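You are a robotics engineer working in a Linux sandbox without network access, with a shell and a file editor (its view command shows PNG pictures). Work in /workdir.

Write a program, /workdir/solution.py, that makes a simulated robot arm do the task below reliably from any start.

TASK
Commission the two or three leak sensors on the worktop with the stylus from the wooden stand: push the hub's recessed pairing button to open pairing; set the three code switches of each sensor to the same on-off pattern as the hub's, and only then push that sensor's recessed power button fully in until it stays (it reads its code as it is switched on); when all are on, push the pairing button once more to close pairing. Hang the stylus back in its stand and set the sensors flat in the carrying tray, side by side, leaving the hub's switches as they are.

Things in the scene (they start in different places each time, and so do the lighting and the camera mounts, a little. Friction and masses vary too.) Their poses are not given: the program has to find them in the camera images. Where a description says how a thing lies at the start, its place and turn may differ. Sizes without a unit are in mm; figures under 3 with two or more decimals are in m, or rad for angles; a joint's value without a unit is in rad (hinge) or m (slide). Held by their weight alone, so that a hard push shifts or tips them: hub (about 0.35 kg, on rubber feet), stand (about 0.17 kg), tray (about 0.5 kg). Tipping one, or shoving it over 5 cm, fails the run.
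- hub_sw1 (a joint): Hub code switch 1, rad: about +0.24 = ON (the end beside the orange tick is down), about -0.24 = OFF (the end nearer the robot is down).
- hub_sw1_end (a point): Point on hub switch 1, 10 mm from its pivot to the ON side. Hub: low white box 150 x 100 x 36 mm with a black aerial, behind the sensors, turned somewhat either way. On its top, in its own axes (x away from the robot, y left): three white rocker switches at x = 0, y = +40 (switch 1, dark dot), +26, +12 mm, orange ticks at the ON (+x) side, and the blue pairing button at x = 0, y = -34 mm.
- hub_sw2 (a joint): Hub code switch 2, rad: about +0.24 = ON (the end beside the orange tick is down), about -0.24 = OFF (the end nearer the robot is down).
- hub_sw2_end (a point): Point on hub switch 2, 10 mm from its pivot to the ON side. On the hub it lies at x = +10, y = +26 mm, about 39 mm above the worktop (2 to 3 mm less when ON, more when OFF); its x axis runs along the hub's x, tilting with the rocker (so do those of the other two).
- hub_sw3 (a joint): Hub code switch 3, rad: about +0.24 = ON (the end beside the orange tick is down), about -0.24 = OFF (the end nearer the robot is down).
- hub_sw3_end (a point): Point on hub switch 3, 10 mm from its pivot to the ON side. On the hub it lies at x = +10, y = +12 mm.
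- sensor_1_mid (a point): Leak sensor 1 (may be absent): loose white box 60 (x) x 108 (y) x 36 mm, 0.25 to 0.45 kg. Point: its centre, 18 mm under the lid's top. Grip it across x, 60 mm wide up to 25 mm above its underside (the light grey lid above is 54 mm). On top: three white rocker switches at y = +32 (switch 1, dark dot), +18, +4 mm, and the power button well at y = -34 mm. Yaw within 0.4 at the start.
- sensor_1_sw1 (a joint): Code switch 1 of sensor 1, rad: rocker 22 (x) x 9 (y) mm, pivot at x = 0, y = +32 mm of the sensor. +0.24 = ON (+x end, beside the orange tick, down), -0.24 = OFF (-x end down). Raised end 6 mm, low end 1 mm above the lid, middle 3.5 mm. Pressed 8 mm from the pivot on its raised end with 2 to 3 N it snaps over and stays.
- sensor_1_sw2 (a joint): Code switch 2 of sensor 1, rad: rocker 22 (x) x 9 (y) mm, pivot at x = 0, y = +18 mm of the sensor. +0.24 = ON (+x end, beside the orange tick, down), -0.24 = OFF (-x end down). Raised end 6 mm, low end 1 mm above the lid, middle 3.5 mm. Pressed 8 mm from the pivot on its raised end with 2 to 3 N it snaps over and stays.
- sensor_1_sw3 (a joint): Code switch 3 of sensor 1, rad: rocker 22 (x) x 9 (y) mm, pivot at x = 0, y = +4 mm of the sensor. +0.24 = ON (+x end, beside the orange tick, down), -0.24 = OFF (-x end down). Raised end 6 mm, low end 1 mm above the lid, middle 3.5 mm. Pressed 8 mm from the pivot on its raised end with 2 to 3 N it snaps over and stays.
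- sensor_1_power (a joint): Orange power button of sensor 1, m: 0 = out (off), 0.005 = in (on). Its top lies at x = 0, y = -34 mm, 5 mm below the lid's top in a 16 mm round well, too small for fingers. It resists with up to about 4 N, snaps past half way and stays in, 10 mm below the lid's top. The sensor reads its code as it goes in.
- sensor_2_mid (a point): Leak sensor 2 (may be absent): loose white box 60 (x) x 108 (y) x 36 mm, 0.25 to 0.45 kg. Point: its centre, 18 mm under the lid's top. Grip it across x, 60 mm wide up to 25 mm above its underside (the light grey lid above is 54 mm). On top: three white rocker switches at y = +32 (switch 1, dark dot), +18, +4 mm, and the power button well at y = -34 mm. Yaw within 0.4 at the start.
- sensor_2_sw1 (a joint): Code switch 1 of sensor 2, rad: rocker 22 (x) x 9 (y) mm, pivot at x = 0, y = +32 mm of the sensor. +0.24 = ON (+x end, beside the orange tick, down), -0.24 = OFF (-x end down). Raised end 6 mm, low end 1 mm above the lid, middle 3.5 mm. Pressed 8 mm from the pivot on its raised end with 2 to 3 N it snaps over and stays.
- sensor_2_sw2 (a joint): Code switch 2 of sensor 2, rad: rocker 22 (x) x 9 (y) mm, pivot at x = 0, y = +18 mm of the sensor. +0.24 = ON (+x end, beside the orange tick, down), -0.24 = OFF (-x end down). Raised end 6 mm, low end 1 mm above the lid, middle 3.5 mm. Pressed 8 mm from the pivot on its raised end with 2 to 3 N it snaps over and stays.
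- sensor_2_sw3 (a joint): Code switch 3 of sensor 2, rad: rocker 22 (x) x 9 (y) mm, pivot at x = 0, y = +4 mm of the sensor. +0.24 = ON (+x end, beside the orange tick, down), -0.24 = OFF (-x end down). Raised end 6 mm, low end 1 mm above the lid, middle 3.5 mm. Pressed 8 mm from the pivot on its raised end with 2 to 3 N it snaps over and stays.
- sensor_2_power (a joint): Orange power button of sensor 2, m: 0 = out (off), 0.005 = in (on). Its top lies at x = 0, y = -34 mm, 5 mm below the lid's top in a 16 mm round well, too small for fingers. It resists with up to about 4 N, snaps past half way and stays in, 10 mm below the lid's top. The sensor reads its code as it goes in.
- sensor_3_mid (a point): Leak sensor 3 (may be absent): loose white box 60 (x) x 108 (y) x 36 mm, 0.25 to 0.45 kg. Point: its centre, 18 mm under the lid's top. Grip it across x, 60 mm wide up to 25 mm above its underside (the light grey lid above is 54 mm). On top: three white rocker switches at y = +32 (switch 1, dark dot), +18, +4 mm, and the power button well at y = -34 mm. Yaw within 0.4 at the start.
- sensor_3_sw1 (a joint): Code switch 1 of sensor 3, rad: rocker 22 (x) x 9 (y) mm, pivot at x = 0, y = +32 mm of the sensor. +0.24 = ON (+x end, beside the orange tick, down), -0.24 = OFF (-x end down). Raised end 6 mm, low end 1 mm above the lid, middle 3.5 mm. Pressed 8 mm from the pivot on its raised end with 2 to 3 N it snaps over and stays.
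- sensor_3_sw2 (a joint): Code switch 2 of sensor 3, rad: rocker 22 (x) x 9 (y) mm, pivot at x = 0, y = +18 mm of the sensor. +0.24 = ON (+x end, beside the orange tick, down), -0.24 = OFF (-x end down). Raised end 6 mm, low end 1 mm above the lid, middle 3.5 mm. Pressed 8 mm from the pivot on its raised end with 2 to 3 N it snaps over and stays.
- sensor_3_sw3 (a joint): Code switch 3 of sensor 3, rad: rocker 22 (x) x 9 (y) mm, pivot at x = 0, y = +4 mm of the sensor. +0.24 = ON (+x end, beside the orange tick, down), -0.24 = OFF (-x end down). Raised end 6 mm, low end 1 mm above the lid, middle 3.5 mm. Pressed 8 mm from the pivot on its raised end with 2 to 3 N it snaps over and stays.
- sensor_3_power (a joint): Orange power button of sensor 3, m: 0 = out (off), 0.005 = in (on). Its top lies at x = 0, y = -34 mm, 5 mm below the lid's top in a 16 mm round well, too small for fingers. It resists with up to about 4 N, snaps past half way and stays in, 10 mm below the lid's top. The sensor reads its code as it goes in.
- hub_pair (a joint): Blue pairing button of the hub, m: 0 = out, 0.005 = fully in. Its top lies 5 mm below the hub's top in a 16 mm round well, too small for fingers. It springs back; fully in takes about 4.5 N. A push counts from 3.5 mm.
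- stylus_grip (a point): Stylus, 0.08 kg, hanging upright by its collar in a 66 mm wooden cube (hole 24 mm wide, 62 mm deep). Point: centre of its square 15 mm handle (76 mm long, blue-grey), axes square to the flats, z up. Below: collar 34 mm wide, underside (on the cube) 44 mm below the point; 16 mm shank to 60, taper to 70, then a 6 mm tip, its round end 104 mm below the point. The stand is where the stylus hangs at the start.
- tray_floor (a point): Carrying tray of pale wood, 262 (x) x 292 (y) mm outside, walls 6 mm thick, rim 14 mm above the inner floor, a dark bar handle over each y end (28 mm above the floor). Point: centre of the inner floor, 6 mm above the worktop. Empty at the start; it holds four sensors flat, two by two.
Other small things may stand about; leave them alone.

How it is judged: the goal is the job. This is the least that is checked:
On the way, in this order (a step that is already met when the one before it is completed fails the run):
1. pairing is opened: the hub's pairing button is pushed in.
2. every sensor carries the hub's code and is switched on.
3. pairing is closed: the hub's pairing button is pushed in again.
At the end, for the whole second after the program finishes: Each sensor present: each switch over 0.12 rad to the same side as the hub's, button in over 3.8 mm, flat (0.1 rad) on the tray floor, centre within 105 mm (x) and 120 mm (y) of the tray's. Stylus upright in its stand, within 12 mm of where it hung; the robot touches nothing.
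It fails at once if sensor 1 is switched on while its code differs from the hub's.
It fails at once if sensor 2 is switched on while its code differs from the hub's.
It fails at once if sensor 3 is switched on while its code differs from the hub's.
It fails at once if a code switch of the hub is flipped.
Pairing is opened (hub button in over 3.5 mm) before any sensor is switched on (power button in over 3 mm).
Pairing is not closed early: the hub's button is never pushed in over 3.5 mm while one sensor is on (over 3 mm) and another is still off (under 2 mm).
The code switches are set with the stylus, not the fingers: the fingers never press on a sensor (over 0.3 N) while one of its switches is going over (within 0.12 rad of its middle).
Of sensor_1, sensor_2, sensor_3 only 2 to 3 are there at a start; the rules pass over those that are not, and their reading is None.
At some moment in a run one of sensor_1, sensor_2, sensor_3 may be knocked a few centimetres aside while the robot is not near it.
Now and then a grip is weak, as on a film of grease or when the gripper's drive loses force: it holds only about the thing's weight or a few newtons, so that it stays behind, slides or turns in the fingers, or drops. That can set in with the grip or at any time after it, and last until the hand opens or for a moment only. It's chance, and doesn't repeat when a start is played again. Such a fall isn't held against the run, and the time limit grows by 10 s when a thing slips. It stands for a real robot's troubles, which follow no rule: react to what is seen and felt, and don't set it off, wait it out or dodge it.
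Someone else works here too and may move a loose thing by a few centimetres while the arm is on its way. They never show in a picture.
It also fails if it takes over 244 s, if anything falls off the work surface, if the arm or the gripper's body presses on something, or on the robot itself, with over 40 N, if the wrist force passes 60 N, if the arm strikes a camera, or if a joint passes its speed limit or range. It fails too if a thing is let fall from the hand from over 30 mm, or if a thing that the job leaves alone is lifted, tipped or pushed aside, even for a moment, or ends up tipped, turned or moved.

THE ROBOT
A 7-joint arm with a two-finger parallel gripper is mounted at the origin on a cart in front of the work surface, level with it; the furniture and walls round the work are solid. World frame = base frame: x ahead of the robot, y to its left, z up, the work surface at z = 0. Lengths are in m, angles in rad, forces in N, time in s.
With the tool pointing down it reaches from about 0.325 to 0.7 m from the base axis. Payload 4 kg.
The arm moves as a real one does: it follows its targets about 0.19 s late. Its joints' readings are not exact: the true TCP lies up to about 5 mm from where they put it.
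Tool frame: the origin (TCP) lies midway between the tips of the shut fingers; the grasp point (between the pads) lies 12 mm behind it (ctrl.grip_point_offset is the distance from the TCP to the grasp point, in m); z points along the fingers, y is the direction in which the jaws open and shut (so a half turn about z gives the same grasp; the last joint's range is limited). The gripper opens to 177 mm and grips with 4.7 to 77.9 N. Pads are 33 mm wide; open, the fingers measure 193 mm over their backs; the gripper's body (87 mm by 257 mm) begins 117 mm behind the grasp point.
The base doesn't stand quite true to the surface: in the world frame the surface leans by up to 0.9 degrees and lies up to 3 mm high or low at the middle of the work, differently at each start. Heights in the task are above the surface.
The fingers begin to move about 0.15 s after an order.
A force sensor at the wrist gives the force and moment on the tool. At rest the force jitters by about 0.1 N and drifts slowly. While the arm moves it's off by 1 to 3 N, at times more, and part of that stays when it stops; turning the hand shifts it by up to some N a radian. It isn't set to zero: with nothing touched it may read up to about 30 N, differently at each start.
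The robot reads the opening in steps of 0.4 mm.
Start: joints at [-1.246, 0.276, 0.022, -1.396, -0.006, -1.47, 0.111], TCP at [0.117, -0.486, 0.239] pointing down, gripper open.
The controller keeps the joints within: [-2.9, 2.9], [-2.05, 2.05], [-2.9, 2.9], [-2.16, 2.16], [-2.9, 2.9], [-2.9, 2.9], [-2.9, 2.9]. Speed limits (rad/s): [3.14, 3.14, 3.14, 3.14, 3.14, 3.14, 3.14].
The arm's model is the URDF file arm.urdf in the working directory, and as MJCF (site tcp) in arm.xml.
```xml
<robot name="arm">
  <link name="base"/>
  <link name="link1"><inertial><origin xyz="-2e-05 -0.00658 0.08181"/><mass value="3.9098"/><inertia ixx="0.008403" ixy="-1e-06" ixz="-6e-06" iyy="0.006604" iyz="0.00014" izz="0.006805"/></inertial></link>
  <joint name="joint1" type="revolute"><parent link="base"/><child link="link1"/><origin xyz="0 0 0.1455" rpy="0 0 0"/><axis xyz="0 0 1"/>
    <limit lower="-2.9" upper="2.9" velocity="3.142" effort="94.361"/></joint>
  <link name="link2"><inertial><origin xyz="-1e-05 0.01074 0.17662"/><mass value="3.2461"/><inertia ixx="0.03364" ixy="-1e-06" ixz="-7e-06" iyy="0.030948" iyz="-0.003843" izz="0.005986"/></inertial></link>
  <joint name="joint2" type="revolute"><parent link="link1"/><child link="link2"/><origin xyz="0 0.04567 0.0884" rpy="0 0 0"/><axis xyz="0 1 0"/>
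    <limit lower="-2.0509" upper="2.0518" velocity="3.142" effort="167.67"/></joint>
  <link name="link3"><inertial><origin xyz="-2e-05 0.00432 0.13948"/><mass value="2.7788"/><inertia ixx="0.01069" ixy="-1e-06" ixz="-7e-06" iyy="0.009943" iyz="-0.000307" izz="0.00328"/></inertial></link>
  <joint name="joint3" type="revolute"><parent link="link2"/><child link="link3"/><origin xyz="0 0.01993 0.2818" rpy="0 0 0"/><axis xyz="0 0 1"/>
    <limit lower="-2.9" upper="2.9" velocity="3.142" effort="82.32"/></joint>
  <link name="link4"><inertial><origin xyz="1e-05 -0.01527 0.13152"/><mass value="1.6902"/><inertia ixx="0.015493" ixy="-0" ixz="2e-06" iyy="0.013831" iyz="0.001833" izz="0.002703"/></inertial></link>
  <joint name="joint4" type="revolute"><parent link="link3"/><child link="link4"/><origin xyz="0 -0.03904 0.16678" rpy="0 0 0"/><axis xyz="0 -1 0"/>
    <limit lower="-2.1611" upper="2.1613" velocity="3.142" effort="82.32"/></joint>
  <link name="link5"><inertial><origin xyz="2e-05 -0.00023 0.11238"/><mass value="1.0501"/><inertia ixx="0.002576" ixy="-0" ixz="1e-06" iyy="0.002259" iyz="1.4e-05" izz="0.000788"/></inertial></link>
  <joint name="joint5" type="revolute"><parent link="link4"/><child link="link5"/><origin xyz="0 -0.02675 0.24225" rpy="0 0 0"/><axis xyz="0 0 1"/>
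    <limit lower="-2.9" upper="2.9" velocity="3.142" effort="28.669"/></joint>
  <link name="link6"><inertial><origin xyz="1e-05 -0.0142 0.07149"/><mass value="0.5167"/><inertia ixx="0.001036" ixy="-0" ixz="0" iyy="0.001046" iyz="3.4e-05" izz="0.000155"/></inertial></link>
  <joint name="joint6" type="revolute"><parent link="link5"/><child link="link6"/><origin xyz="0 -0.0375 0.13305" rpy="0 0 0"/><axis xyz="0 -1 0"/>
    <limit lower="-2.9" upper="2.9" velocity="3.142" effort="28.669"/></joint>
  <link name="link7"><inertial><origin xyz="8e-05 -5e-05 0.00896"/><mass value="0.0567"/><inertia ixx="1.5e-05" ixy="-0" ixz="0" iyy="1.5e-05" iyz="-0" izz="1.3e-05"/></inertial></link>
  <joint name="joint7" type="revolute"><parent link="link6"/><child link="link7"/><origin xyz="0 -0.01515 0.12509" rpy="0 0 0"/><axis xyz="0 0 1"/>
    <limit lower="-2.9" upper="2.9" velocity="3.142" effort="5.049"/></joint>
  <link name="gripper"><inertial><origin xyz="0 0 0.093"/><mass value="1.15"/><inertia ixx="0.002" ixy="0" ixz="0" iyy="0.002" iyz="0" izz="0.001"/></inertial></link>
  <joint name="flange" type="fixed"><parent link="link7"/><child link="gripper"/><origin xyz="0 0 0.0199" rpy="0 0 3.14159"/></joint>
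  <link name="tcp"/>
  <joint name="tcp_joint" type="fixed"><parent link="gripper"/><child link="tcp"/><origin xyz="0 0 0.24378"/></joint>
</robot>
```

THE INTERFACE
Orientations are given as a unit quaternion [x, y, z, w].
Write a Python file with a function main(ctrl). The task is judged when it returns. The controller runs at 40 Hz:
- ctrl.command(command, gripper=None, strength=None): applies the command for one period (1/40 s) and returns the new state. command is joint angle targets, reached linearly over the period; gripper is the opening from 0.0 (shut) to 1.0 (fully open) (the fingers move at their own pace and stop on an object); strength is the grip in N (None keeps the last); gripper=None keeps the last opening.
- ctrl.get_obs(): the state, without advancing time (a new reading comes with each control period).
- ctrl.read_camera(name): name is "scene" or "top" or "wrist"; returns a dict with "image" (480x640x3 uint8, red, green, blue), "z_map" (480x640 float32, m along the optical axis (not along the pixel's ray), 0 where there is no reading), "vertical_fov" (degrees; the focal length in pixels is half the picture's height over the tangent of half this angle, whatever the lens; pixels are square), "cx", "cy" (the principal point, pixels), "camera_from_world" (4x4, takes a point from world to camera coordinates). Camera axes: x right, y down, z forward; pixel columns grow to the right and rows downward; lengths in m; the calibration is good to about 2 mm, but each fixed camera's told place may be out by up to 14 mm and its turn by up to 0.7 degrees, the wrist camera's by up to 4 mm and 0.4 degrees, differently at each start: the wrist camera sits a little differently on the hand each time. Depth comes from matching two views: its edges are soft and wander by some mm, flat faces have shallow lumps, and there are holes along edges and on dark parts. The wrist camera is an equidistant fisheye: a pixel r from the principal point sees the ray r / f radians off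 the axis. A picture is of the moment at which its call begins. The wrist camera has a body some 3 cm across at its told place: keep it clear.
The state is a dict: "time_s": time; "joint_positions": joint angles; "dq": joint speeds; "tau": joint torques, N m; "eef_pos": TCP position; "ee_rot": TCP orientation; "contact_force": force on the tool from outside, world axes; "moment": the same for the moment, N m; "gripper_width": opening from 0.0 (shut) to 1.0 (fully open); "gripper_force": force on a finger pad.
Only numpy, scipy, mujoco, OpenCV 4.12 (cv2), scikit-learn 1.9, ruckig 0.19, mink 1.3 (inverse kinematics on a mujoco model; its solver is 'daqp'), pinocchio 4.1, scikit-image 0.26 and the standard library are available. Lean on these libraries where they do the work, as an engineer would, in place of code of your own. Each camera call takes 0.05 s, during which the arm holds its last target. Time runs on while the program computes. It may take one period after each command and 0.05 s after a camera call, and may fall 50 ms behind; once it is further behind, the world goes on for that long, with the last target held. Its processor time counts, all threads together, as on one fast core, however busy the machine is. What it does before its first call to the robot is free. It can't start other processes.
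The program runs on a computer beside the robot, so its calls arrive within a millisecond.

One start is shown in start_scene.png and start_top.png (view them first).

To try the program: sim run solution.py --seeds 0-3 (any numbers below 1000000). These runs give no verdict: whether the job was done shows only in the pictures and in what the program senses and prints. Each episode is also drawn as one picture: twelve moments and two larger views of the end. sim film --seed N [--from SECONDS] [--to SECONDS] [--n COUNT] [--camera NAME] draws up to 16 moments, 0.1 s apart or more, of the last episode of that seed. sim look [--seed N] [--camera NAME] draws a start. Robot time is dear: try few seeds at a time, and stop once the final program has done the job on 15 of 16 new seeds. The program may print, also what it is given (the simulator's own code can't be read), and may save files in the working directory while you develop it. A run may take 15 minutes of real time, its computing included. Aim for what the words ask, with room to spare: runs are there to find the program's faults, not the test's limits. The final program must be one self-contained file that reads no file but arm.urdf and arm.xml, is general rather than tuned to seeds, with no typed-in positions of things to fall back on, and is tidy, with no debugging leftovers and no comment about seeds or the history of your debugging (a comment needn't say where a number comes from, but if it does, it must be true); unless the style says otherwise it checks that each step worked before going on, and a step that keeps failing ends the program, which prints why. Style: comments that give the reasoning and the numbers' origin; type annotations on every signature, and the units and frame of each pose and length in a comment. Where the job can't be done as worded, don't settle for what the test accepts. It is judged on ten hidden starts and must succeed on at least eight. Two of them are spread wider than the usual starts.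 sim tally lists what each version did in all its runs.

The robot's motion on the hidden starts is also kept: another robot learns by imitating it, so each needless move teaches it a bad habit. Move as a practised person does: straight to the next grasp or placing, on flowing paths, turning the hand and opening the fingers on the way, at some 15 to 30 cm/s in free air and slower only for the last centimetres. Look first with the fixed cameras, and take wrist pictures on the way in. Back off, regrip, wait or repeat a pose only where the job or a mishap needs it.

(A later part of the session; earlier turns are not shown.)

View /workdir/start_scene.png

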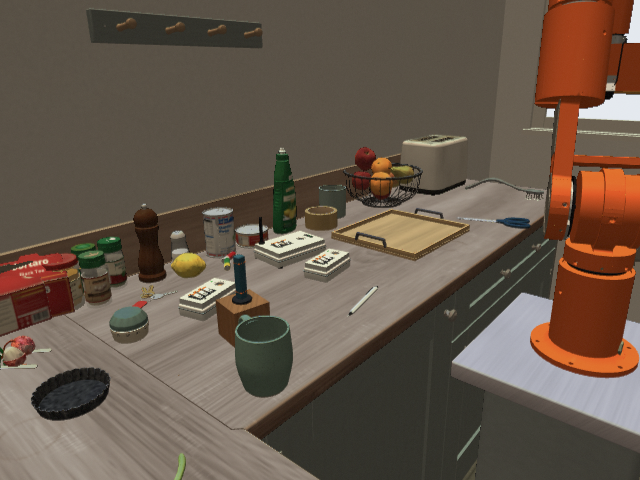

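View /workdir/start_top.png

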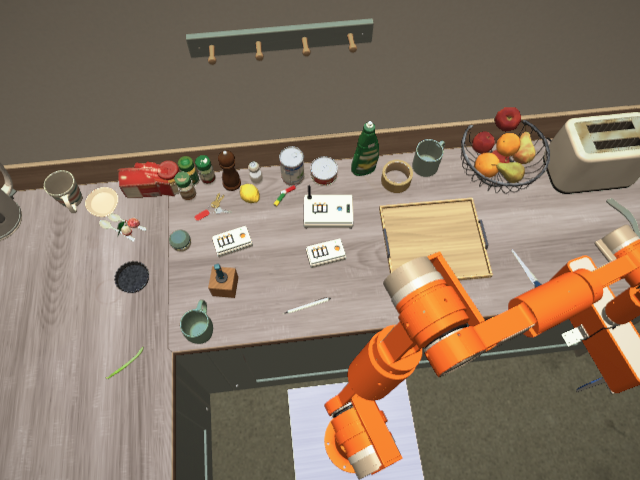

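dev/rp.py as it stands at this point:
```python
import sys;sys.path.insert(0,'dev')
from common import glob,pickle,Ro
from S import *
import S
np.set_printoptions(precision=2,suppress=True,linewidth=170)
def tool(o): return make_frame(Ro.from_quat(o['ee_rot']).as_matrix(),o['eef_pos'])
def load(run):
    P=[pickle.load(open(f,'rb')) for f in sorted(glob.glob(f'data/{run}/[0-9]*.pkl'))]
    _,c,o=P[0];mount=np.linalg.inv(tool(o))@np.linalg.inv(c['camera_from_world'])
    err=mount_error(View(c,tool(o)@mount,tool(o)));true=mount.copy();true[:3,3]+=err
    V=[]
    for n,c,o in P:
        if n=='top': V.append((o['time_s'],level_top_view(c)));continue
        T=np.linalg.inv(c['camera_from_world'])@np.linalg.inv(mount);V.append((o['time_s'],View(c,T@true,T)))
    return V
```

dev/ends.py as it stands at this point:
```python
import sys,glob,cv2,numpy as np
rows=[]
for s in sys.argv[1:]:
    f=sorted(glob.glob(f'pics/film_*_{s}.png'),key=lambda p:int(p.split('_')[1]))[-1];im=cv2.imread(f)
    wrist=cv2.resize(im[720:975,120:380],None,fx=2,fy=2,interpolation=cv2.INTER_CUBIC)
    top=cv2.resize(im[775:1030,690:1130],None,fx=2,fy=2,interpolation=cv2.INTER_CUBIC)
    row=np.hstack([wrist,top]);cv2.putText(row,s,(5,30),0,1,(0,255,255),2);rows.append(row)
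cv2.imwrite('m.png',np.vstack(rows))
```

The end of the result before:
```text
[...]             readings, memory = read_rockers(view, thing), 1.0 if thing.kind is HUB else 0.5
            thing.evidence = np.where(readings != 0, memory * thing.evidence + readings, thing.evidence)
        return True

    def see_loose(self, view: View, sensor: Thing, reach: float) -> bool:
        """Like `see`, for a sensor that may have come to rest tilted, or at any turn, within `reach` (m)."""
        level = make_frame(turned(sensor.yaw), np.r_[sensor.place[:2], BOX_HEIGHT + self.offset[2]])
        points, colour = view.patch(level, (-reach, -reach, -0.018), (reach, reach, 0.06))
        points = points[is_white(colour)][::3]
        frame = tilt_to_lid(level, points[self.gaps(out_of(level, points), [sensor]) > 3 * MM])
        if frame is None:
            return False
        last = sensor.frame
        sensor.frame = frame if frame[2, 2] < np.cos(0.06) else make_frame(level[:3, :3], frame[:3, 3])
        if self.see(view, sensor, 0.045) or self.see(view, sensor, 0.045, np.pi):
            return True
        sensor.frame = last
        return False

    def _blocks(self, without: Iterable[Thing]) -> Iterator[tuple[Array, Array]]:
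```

```bash
cd /workdir && md5sum solution.py; sim run solution.py --seeds 112-115 | grep -v drawn && python dev/ends.py 112 113 114 115
```

View /workdir/m.png

```text
71c7a108622b08b02db713287a4125d0  solution.py
seed 112: ran (42.76 s, 0.51 s of it while the program computed)
  peaks (forces smoothed over 0.04 s; joint_speed as a share of its limit): {'wrist_N': 14.7, 'joint_speed': 0.27}
  printed:
    Done: 2 sensors are set to ON, ON, ON, switched on and in the tray.
seed 113: ran (48.03 s, 0.55 s of it while the program computed)
  peaks (forces smoothed over 0.04 s; joint_speed as a share of its limit): {'wrist_N': 14.19, 'joint_speed': 0.28}
  printed:
    Done: 2 sensors are set to ON, ON, ON, switched on and in the tray.
seed 114: ran (49.25 s, 0.53 s of it while the program computed)
  peaks (forces smoothed over 0.04 s; joint_speed as a share of its limit): {'wrist_N': 14.22, 'joint_speed': 0.28}; upsets: ['sensor_2 knocked at 7.7 s']
  printed:
    39.9 s, putting a sensor in the tray: it has slipped out of the fingers
    Done: 2 sensors are set to OFF, ON, ON, switched on and in the tray.
seed 115: ran (44.99 s, 0.52 s of it while the program computed)
  peaks (forces smoothed over 0.04 s; joint_speed as a share of its limit): {'wrist_N': 19.65, 'joint_speed': 0.36}; upsets: ['sensor_1 knocked at 29.6 s']
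  printed:
    Done: 2 sensors are set to OFF, ON, OFF, switched on and in the tray.
4 run
```

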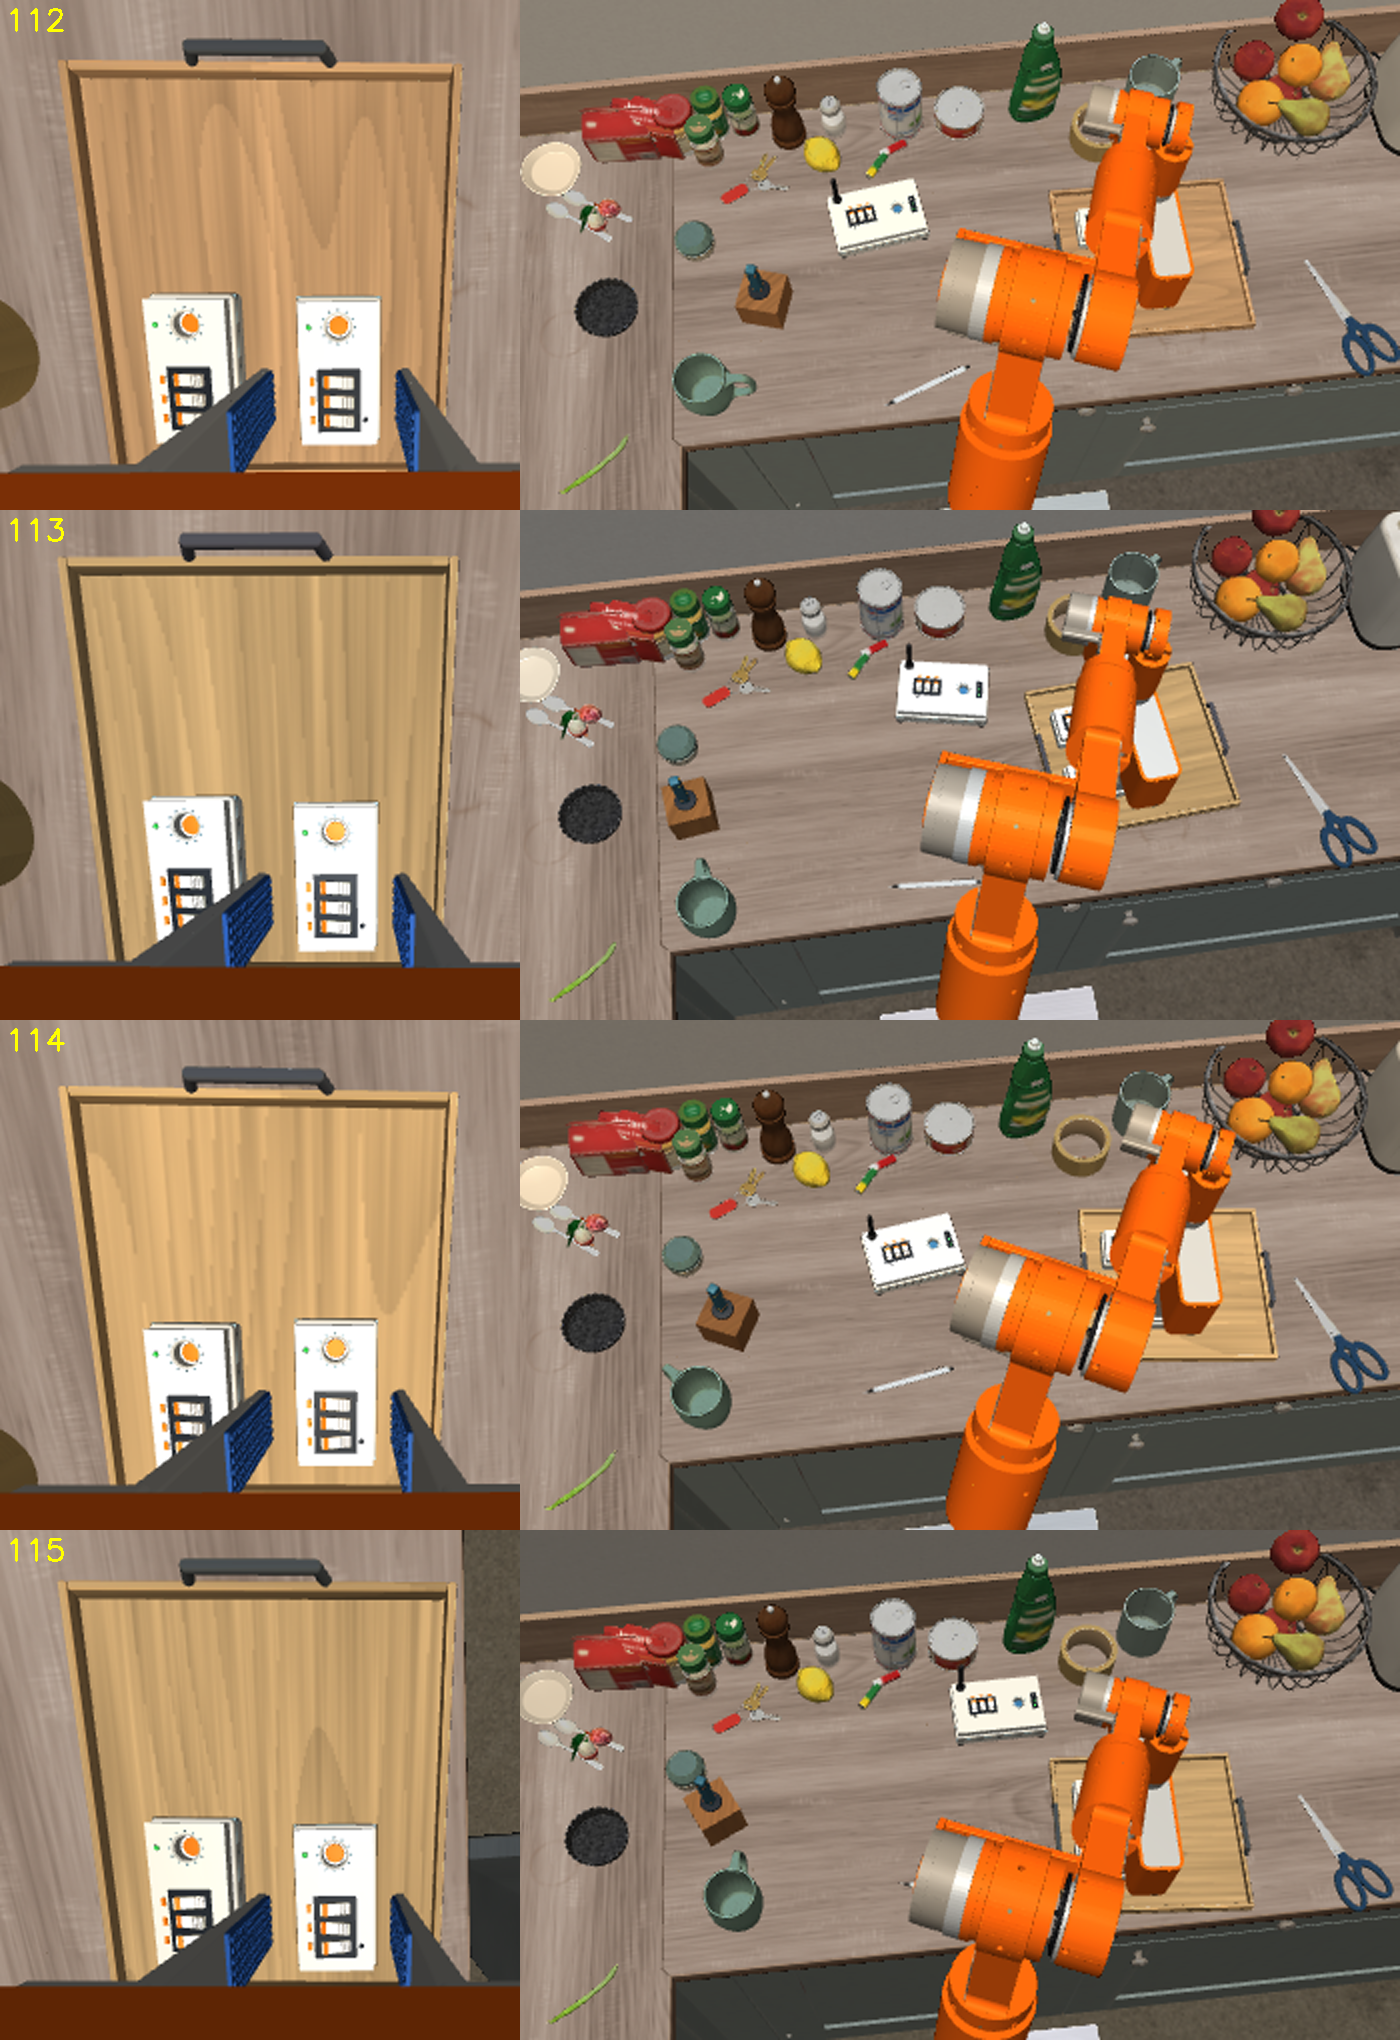

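```bash
cd /workdir && cat > dev/ends.py <<'E'
import sys,glob,cv2,numpy as np
rows=[]
for s in sys.argv[1:]:
    f=sorted(glob.glob(f'pics/film_*_{s}.png'),key=lambda p:int(p.split('_')[1]))[-1];im=cv2.imread(f)
    z=lambda a:cv2.resize(a,(int(a.shape[1]*260/a.shape[0]),260),interpolation=cv2.INTER_CUBIC)
    row=np.hstack([z(im[90:190,50:250]),z(im[540:640,950:1150]),z(im[720:975,120:380]),z(im[775:1030,690:1130])]);cv2.putText(row,s,(5,30),0,1,(0,255,255),2);rows.append(row)
cv2.imwrite('m.png',np.vstack(rows))
E
sim run solution.py --seeds 116-119 | grep -v drawn && python dev/ends.py 112 113 114 115 116 117 118 119
```

View /workdir/m.png

```text
seed 116: ran (57.58 s, 0.43 s of it while the program computed)
  peaks (forces smoothed over 0.04 s; joint_speed as a share of its limit): {'wrist_N': 21.43, 'joint_speed': 0.32}; upsets: ['sensor_2 knocked at 41.0 s']
  printed:
    Done: 3 sensors are set to ON, ON, OFF, switched on and in the tray.
seed 117: ran (44.12 s, 0.49 s of it while the program computed)
  peaks (forces smoothed over 0.04 s; joint_speed as a share of its limit): {'wrist_N': 16.37, 'joint_speed': 0.29}; upsets: ['sensor_1 was moved 29 mm at 2.6 s']
  printed:
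    Done: 2 sensors are set to ON, ON, ON, switched on and in the tray.
seed 118: ran (43.16 s, 0.51 s of it while the program computed)
  peaks (forces smoothed over 0.04 s; joint_speed as a share of its limit): {'wrist_N': 21.87, 'joint_speed': 0.31}; upsets: ['sensor_1 was moved 15 mm at 3.0 s', 'sensor_1 knocked at 22.1 s']
  printed:
    Done: 2 sensors are set to OFF, ON, OFF, switched on and in the tray.
seed 119: ran (60.38 s, 0.42 s of it while the program computed)
  peaks (forces smoothed over 0.04 s; joint_speed as a share of its limit): {'wrist_N': 15.46, 'joint_speed': 0.28}; upsets: ['sensor_1 was moved 27 mm at 5.4 s', 'sensor_2 knocked at 33.8 s']
  printed:
    Done: 3 sensors are set to ON, ON, ON, switched on and in the tray.
4 run
```

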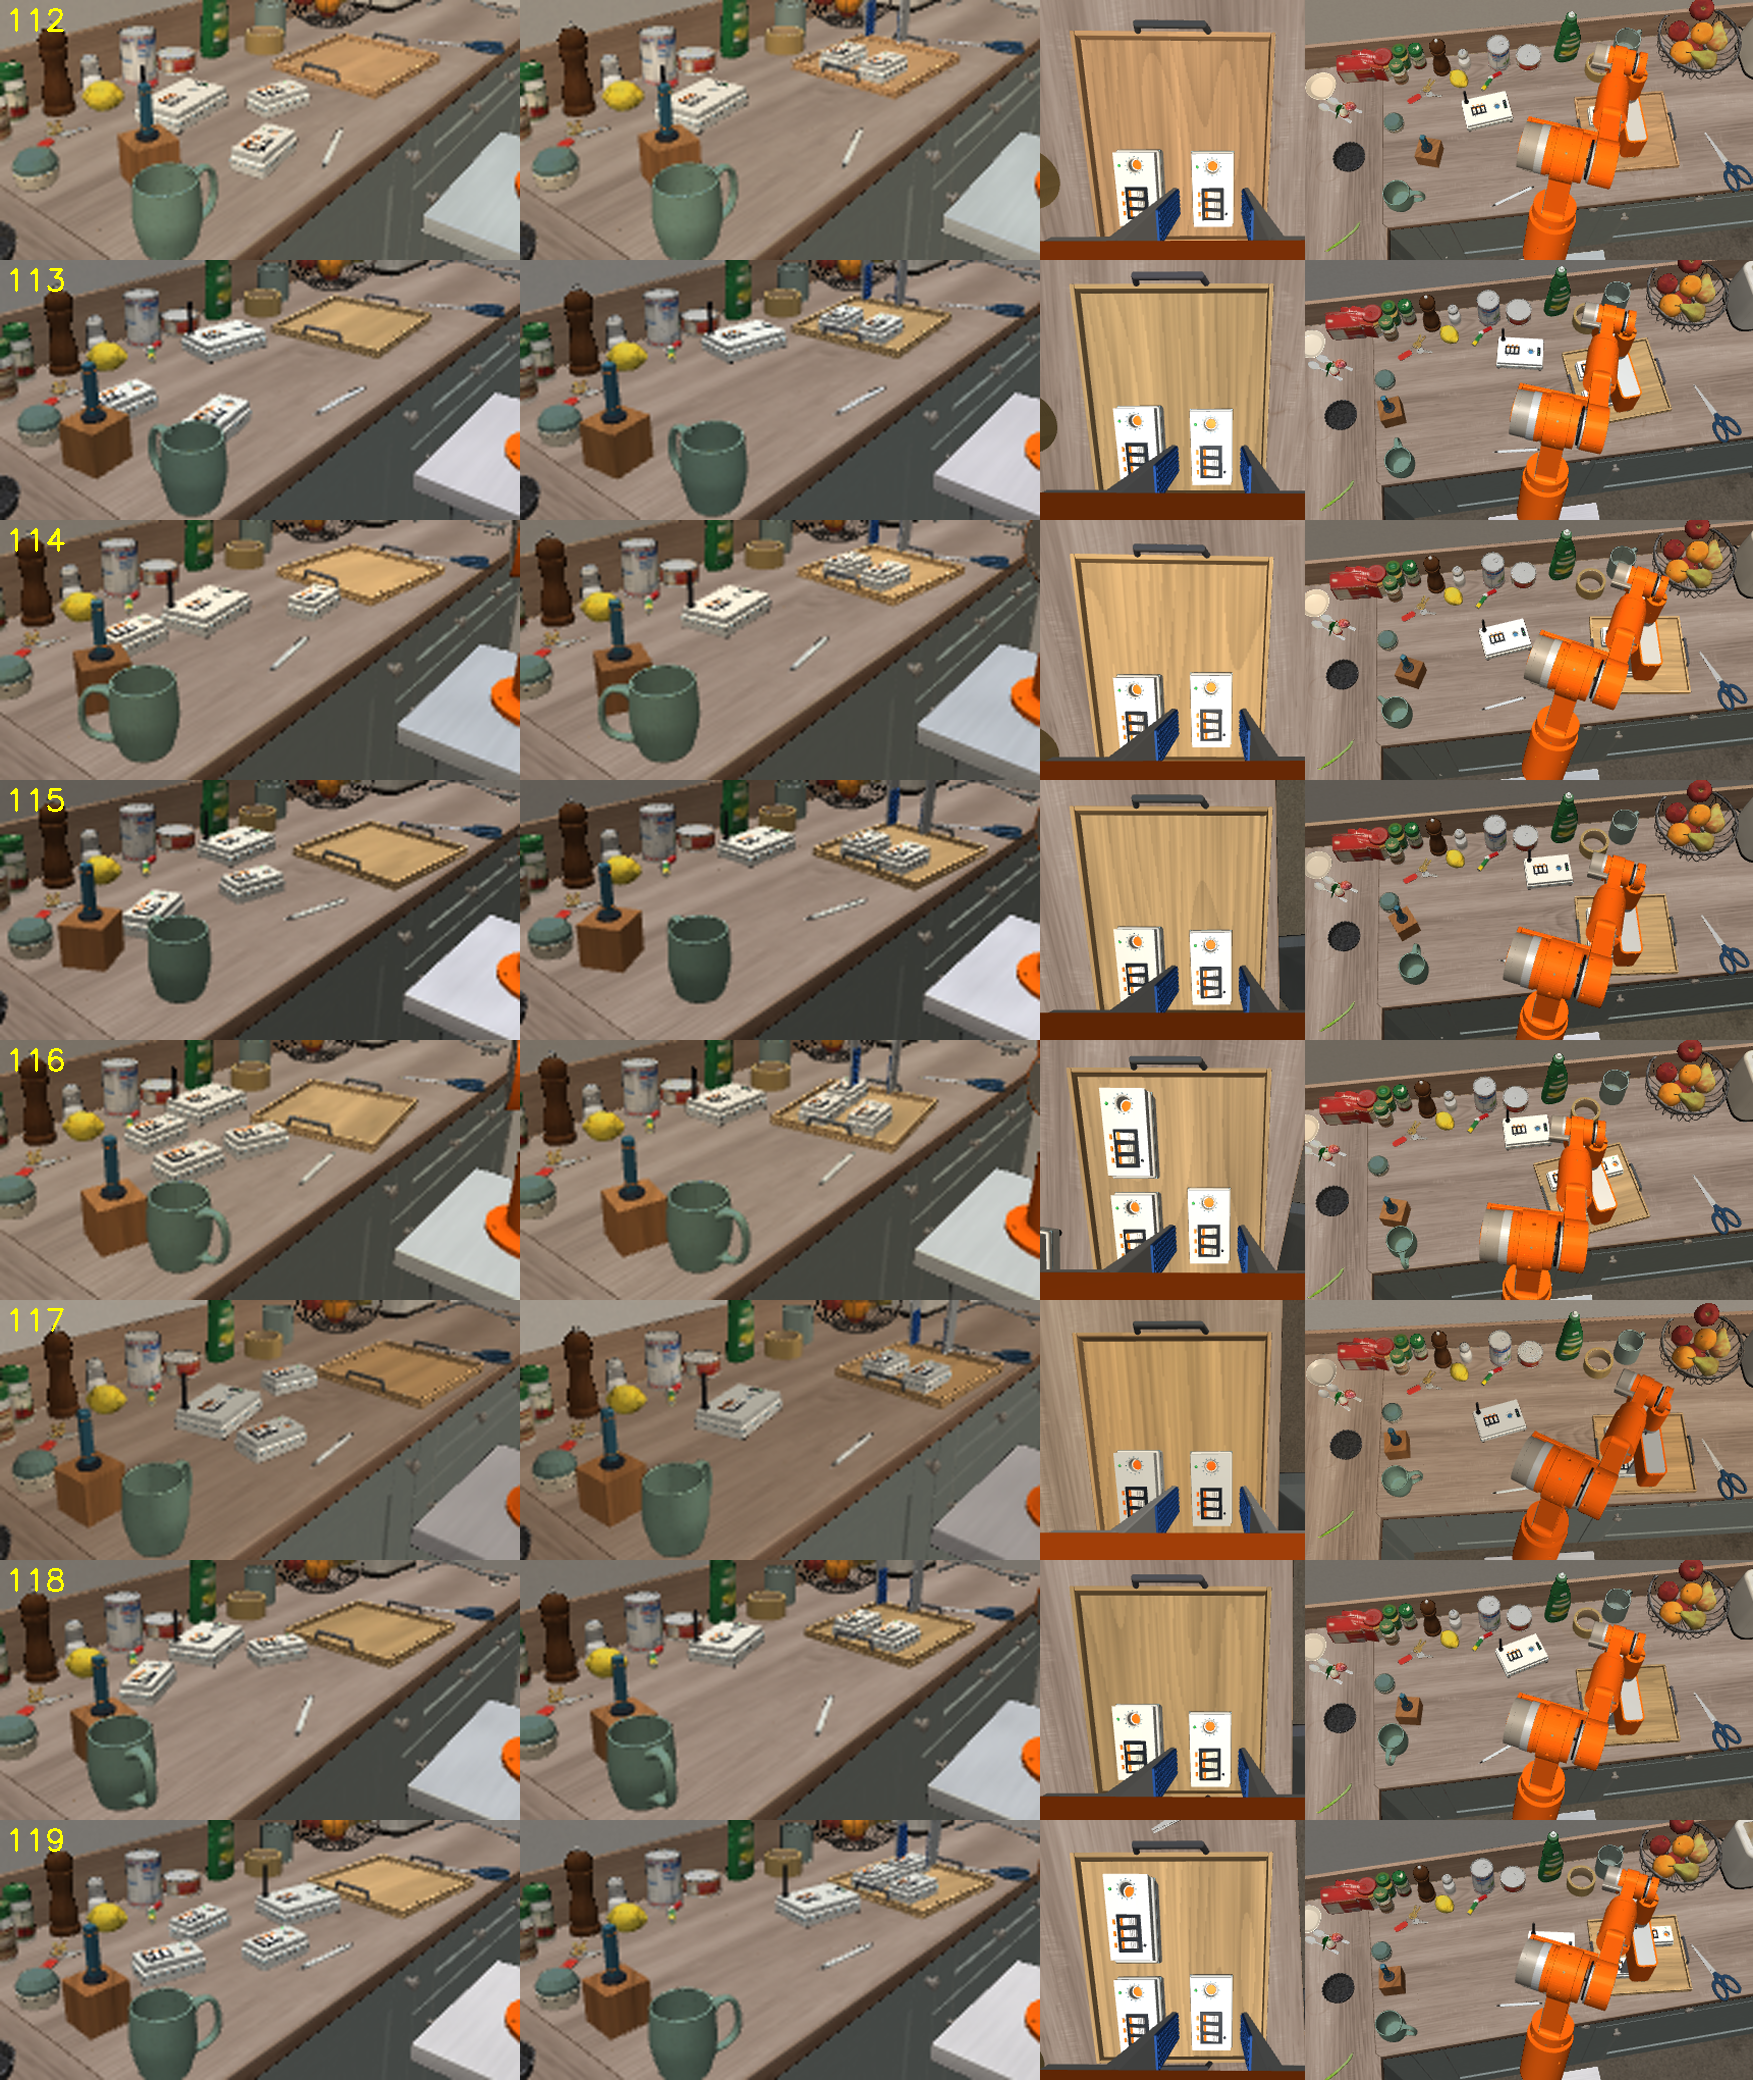

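```bash
cd /workdir && sim run solution.py --seeds 120-123 | grep -v drawn && python dev/ends.py 120 121 122 123
```

View /workdir/m.png

```text
seed 120: ran (47.43 s, 0.51 s of it while the program computed)
  peaks (forces smoothed over 0.04 s; joint_speed as a share of its limit): {'wrist_N': 13.24, 'joint_speed': 0.42}
  printed:
    Done: 2 sensors are set to OFF, ON, OFF, switched on and in the tray.
seed 121: ran (42.22 s, 0.54 s of it while the program computed)
  peaks (forces smoothed over 0.04 s; joint_speed as a share of its limit): {'wrist_N': 13.66, 'joint_speed': 0.24}; upsets: ['sensor_1 was moved 15 mm at 16.4 s']
  printed:
    Done: 2 sensors are set to ON, ON, OFF, switched on and in the tray.
seed 122: ran (57.61 s, 0.48 s of it while the program computed)
  peaks (forces smoothed over 0.04 s; joint_speed as a share of its limit): {'wrist_N': 15.27, 'joint_speed': 0.32}; upsets: ['sensor_1 was moved 25 mm at 7.6 s', 'sensor_3 knocked at 32.7 s']
  printed:
    Done: 3 sensors are set to OFF, ON, ON, switched on and in the tray.
seed 123: ran (45.96 s, 0.53 s of it while the program computed)
  peaks (forces smoothed over 0.04 s; joint_speed as a share of its limit): {'wrist_N': 13.15, 'joint_speed': 0.3}; upsets: ['sensor_1 was moved 18 mm at 2.6 s']
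  printed:
    Done: 2 sensors are set to OFF, ON, ON, switched on and in the tray.
4 run
```

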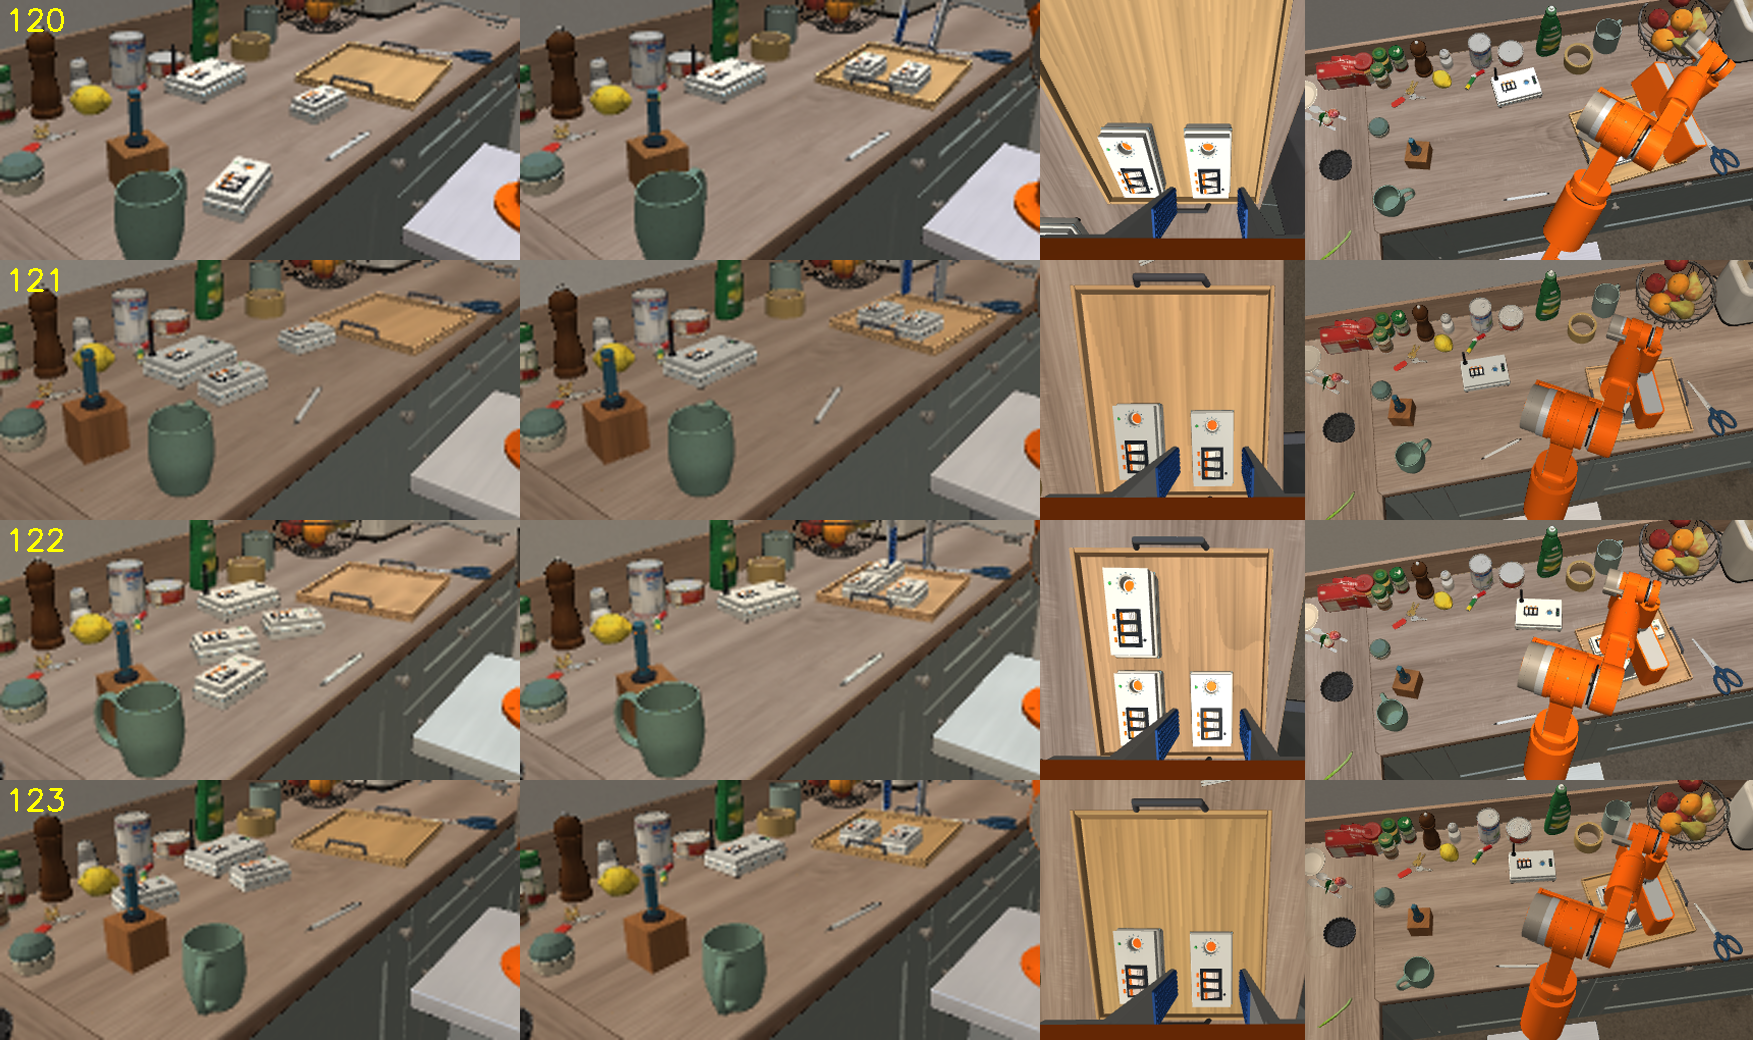

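```bash
cd /workdir && cat > dev/t44.py <<'E'
import sys;sys.path.insert(0,'dev')
from rp import *
rows=[]
for run in sys.argv[1:]:
    V=load(run);sc=Scene(V[1][1]);best={}
    for t,v in V[2:]:
        if not v.wrist or t>28: continue
        for k,th in enumerate(sc.things):
            c,r=v.project(th.frame,np.zeros((1,3)))[0]
            if th.kind in (HUB,SENSOR) and 0<c<640 and 0<r<370 and sc.see(v,th):
                col,h=v.flatten(shifted(th.frame,0,th.kind.panel_y,0),np.array([48,52]),.5*MM)
                if np.mean(h<8*MM)>.99 and np.linalg.norm(v.camera[:3,3]-th.place)<.4:
                    im=np.hstack([np.uint8(np.clip(col,0,255))[::-1,::-1,::-1],cv2.applyColorMap(np.uint8(np.clip(np.nan_to_num(h)*36000,0,255)),2)[::-1,::-1]])
                    im=cv2.resize(im,None,fx=2,fy=2);cv2.putText(im,f'{th.kind.name} t={t:.0f} {np.sign(read_rockers(v,th))}',(0,14),0,.5,(0,0,0),2)
                    best.setdefault(k,[]).append(im)
    rows.append(np.hstack([best[0][-1],best[3][0],best[3][-1],best[4][-1]]))
cv2.imwrite('m.png',np.vstack(rows))
E
python dev/t44.py r231068685 r228619588
```

View /workdir/m.png

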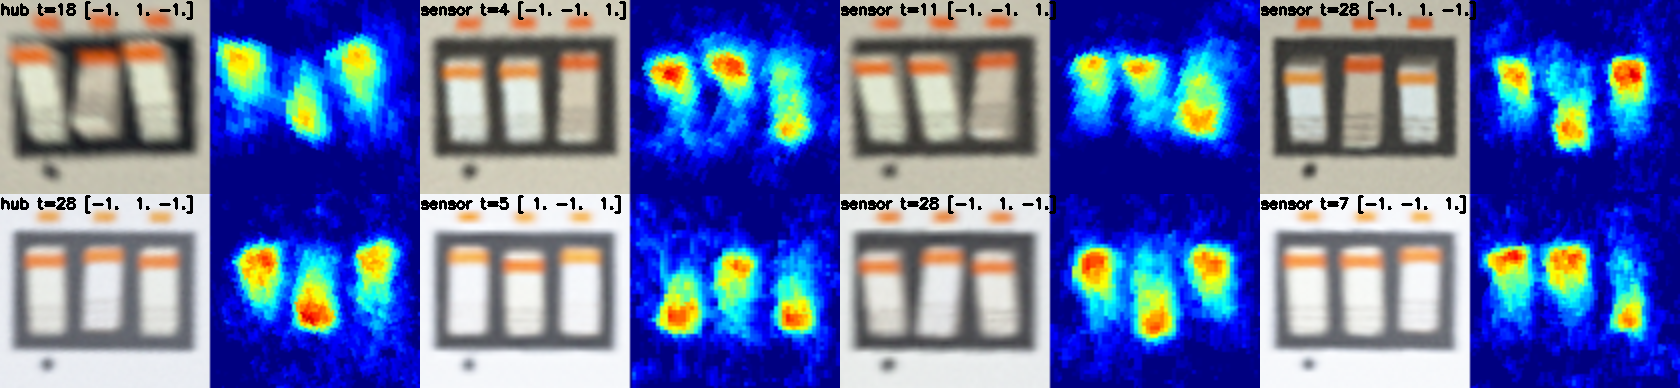

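```bash
cd /workdir && sim run solution.py --seeds 124-127 | grep -v drawn && python dev/ends.py 124 125 126 127; sim tally | tail -8; md5sum solution.py
```

View /workdir/m.png

```text
seed 124: ran (56.88 s, 0.51 s of it while the program computed)
  peaks (forces smoothed over 0.04 s; joint_speed as a share of its limit): {'wrist_N': 13.24, 'joint_speed': 0.28}; upsets: ['sensor_3 knocked at 22.2 s']
  printed:
    Done: 3 sensors are set to ON, ON, ON, switched on and in the tray.
seed 125: ran (46.94 s, 0.57 s of it while the program computed)
  peaks (forces smoothed over 0.04 s; joint_speed as a share of its limit): {'wrist_N': 13.72, 'joint_speed': 0.27}; upsets: ['sensor_1 was moved 32 mm at 4.7 s']
  printed:
    Done: 2 sensors are set to OFF, ON, OFF, switched on and in the tray.
seed 126: ran (52.39 s, 0.64 s of it while the program computed)
  peaks (forces smoothed over 0.04 s; joint_speed as a share of its limit): {'wrist_N': 14.59, 'joint_speed': 0.4}; upsets: ['sensor_2 knocked at 23.6 s', 'tray was moved 18 mm at 37.1 s']
  printed:
    43.0 s, putting a sensor in the tray: it has slipped out of the fingers
    Done: 2 sensors are set to ON, ON, OFF, switched on and in the tray.
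seed 127: ran (51.01 s, 0.56 s of it while the program computed)
  peaks (forces smoothed over 0.04 s; joint_speed as a share of its limit): {'wrist_N': 15.07, 'joint_speed': 0.27}; upsets: ['sensor_3 knocked at 25.7 s']
  printed:
    Done: 2 sensors are set to OFF, ON, OFF, switched on and in the tray.
4 run
version 16, dev/where.py: 1 runs, on seeds 0; peak wrist force 0 N, highest fall 0 mm, largest shift of a thing to be left alone 0 mm
version 17, solution.py: 4 runs, on seeds 100-103; peak wrist force 18 N, highest fall 0 mm, largest shift of a thing to be left alone 2 mm
version 18, solution.py: 4 runs, on seeds 104-107; peak wrist force 18 N, highest fall 0 mm, largest shift of a thing to be left alone 4 mm
version 19, rec1.py: 3 runs, on seeds 104-106; peak wrist force 6 N, highest fall 0 mm, largest shift of a thing to be left alone 2 mm
version 20, survey.py: 10 runs, on seeds 104-106,200-206; peak wrist force 10 N, highest fall 0 mm, largest shift of a thing to be left alone 586 mm
version 21, solution.py: 4 runs, on seeds 108-111; peak wrist force 15 N, highest fall 0 mm, largest shift of a thing to be left alone 501 mm
version 22, rec.py: 1 runs, on seeds 111; peak wrist force 14 N, highest fall 0 mm, largest shift of a thing to be left alone 2 mm
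version 23, solution.py as it stands: 16 runs, on seeds 112-127; peak wrist force 22 N, highest fall 0 mm, largest shift of a thing to be left alone 5 mm
71c7a108622b08b02db713287a4125d0  solution.py
```

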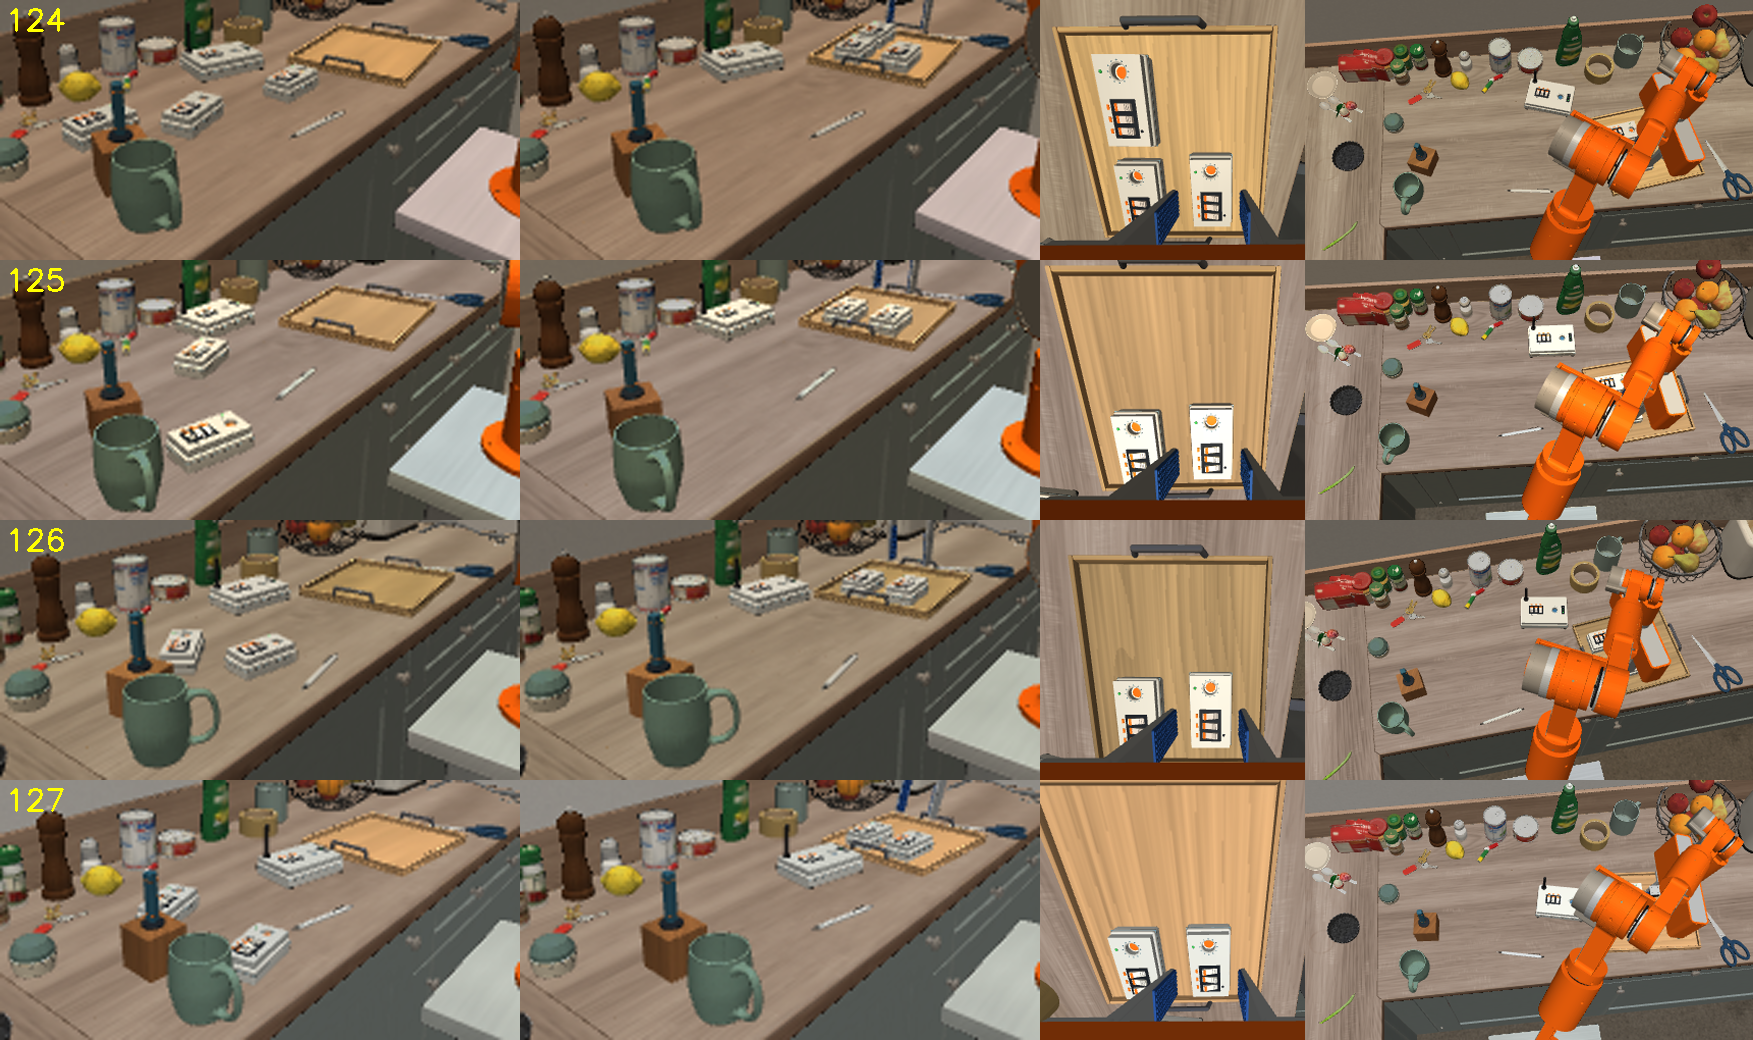

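```bash
cd /workdir && grep -n -i -E 'debug|seed|open\(|pickle|TODO' solution.py; grep -n 'print(' solution.py; grep -n 'xml\|urdf' solution.py; python - <<'E'
import ast
src=open('solution.py').read();t=ast.parse(src)
used={n.id for n in ast.walk(t) if isinstance(n,ast.Name) and isinstance(n.ctx,ast.Load)}|{n.attr for n in ast.walk(t) if isinstance(n,ast.Attribute)}
defs={n.name for n in ast.walk(t) if isinstance(n,(ast.FunctionDef,ast.ClassDef))}|{n.id for n in ast.walk(t) if isinstance(n,ast.Name) and isinstance(n.ctx,ast.Store)}|{a.asname or a.name for n in ast.walk(t) if isinstance(n,(ast.Import,ast.ImportFrom)) for a in n.names}
print('unused',defs-used)
print('unannotated',[f.name for f in ast.walk(t) if isinstance(f,ast.FunctionDef) and (f.returns is None or any(a.annotation is None and a.arg!='self' for a in f.args.args))])
print(len(src.splitlines()),'lines, longest',max(map(len,src.splitlines())))
E
rm -rf data m.png m2.png m3.png rec.py; md5sum solution.py; ls
```

```text
1391:        print(f"Done: {len(scene.sensors)} sensors are set to {code}, switched on and in the tray.")
1400:                print(f"{self.arm.state['time_s']:.1f} s, {name}: {mishap}")
1727:        print(f"Stopped: {reason}.")
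644:ARM_MODEL = mujoco.MjModel.from_xml_path("arm.xml")
unused {'_', 'annotations', 'main', '__init__'}
unannotated []
1727 lines, longest 120
71c7a108622b08b02db713287a4125d0  solution.py
arm.urdf
arm.xml
build.sh
dev
inj.sh
parts
pics
solution.py
start_scene.png
start_top.png
```

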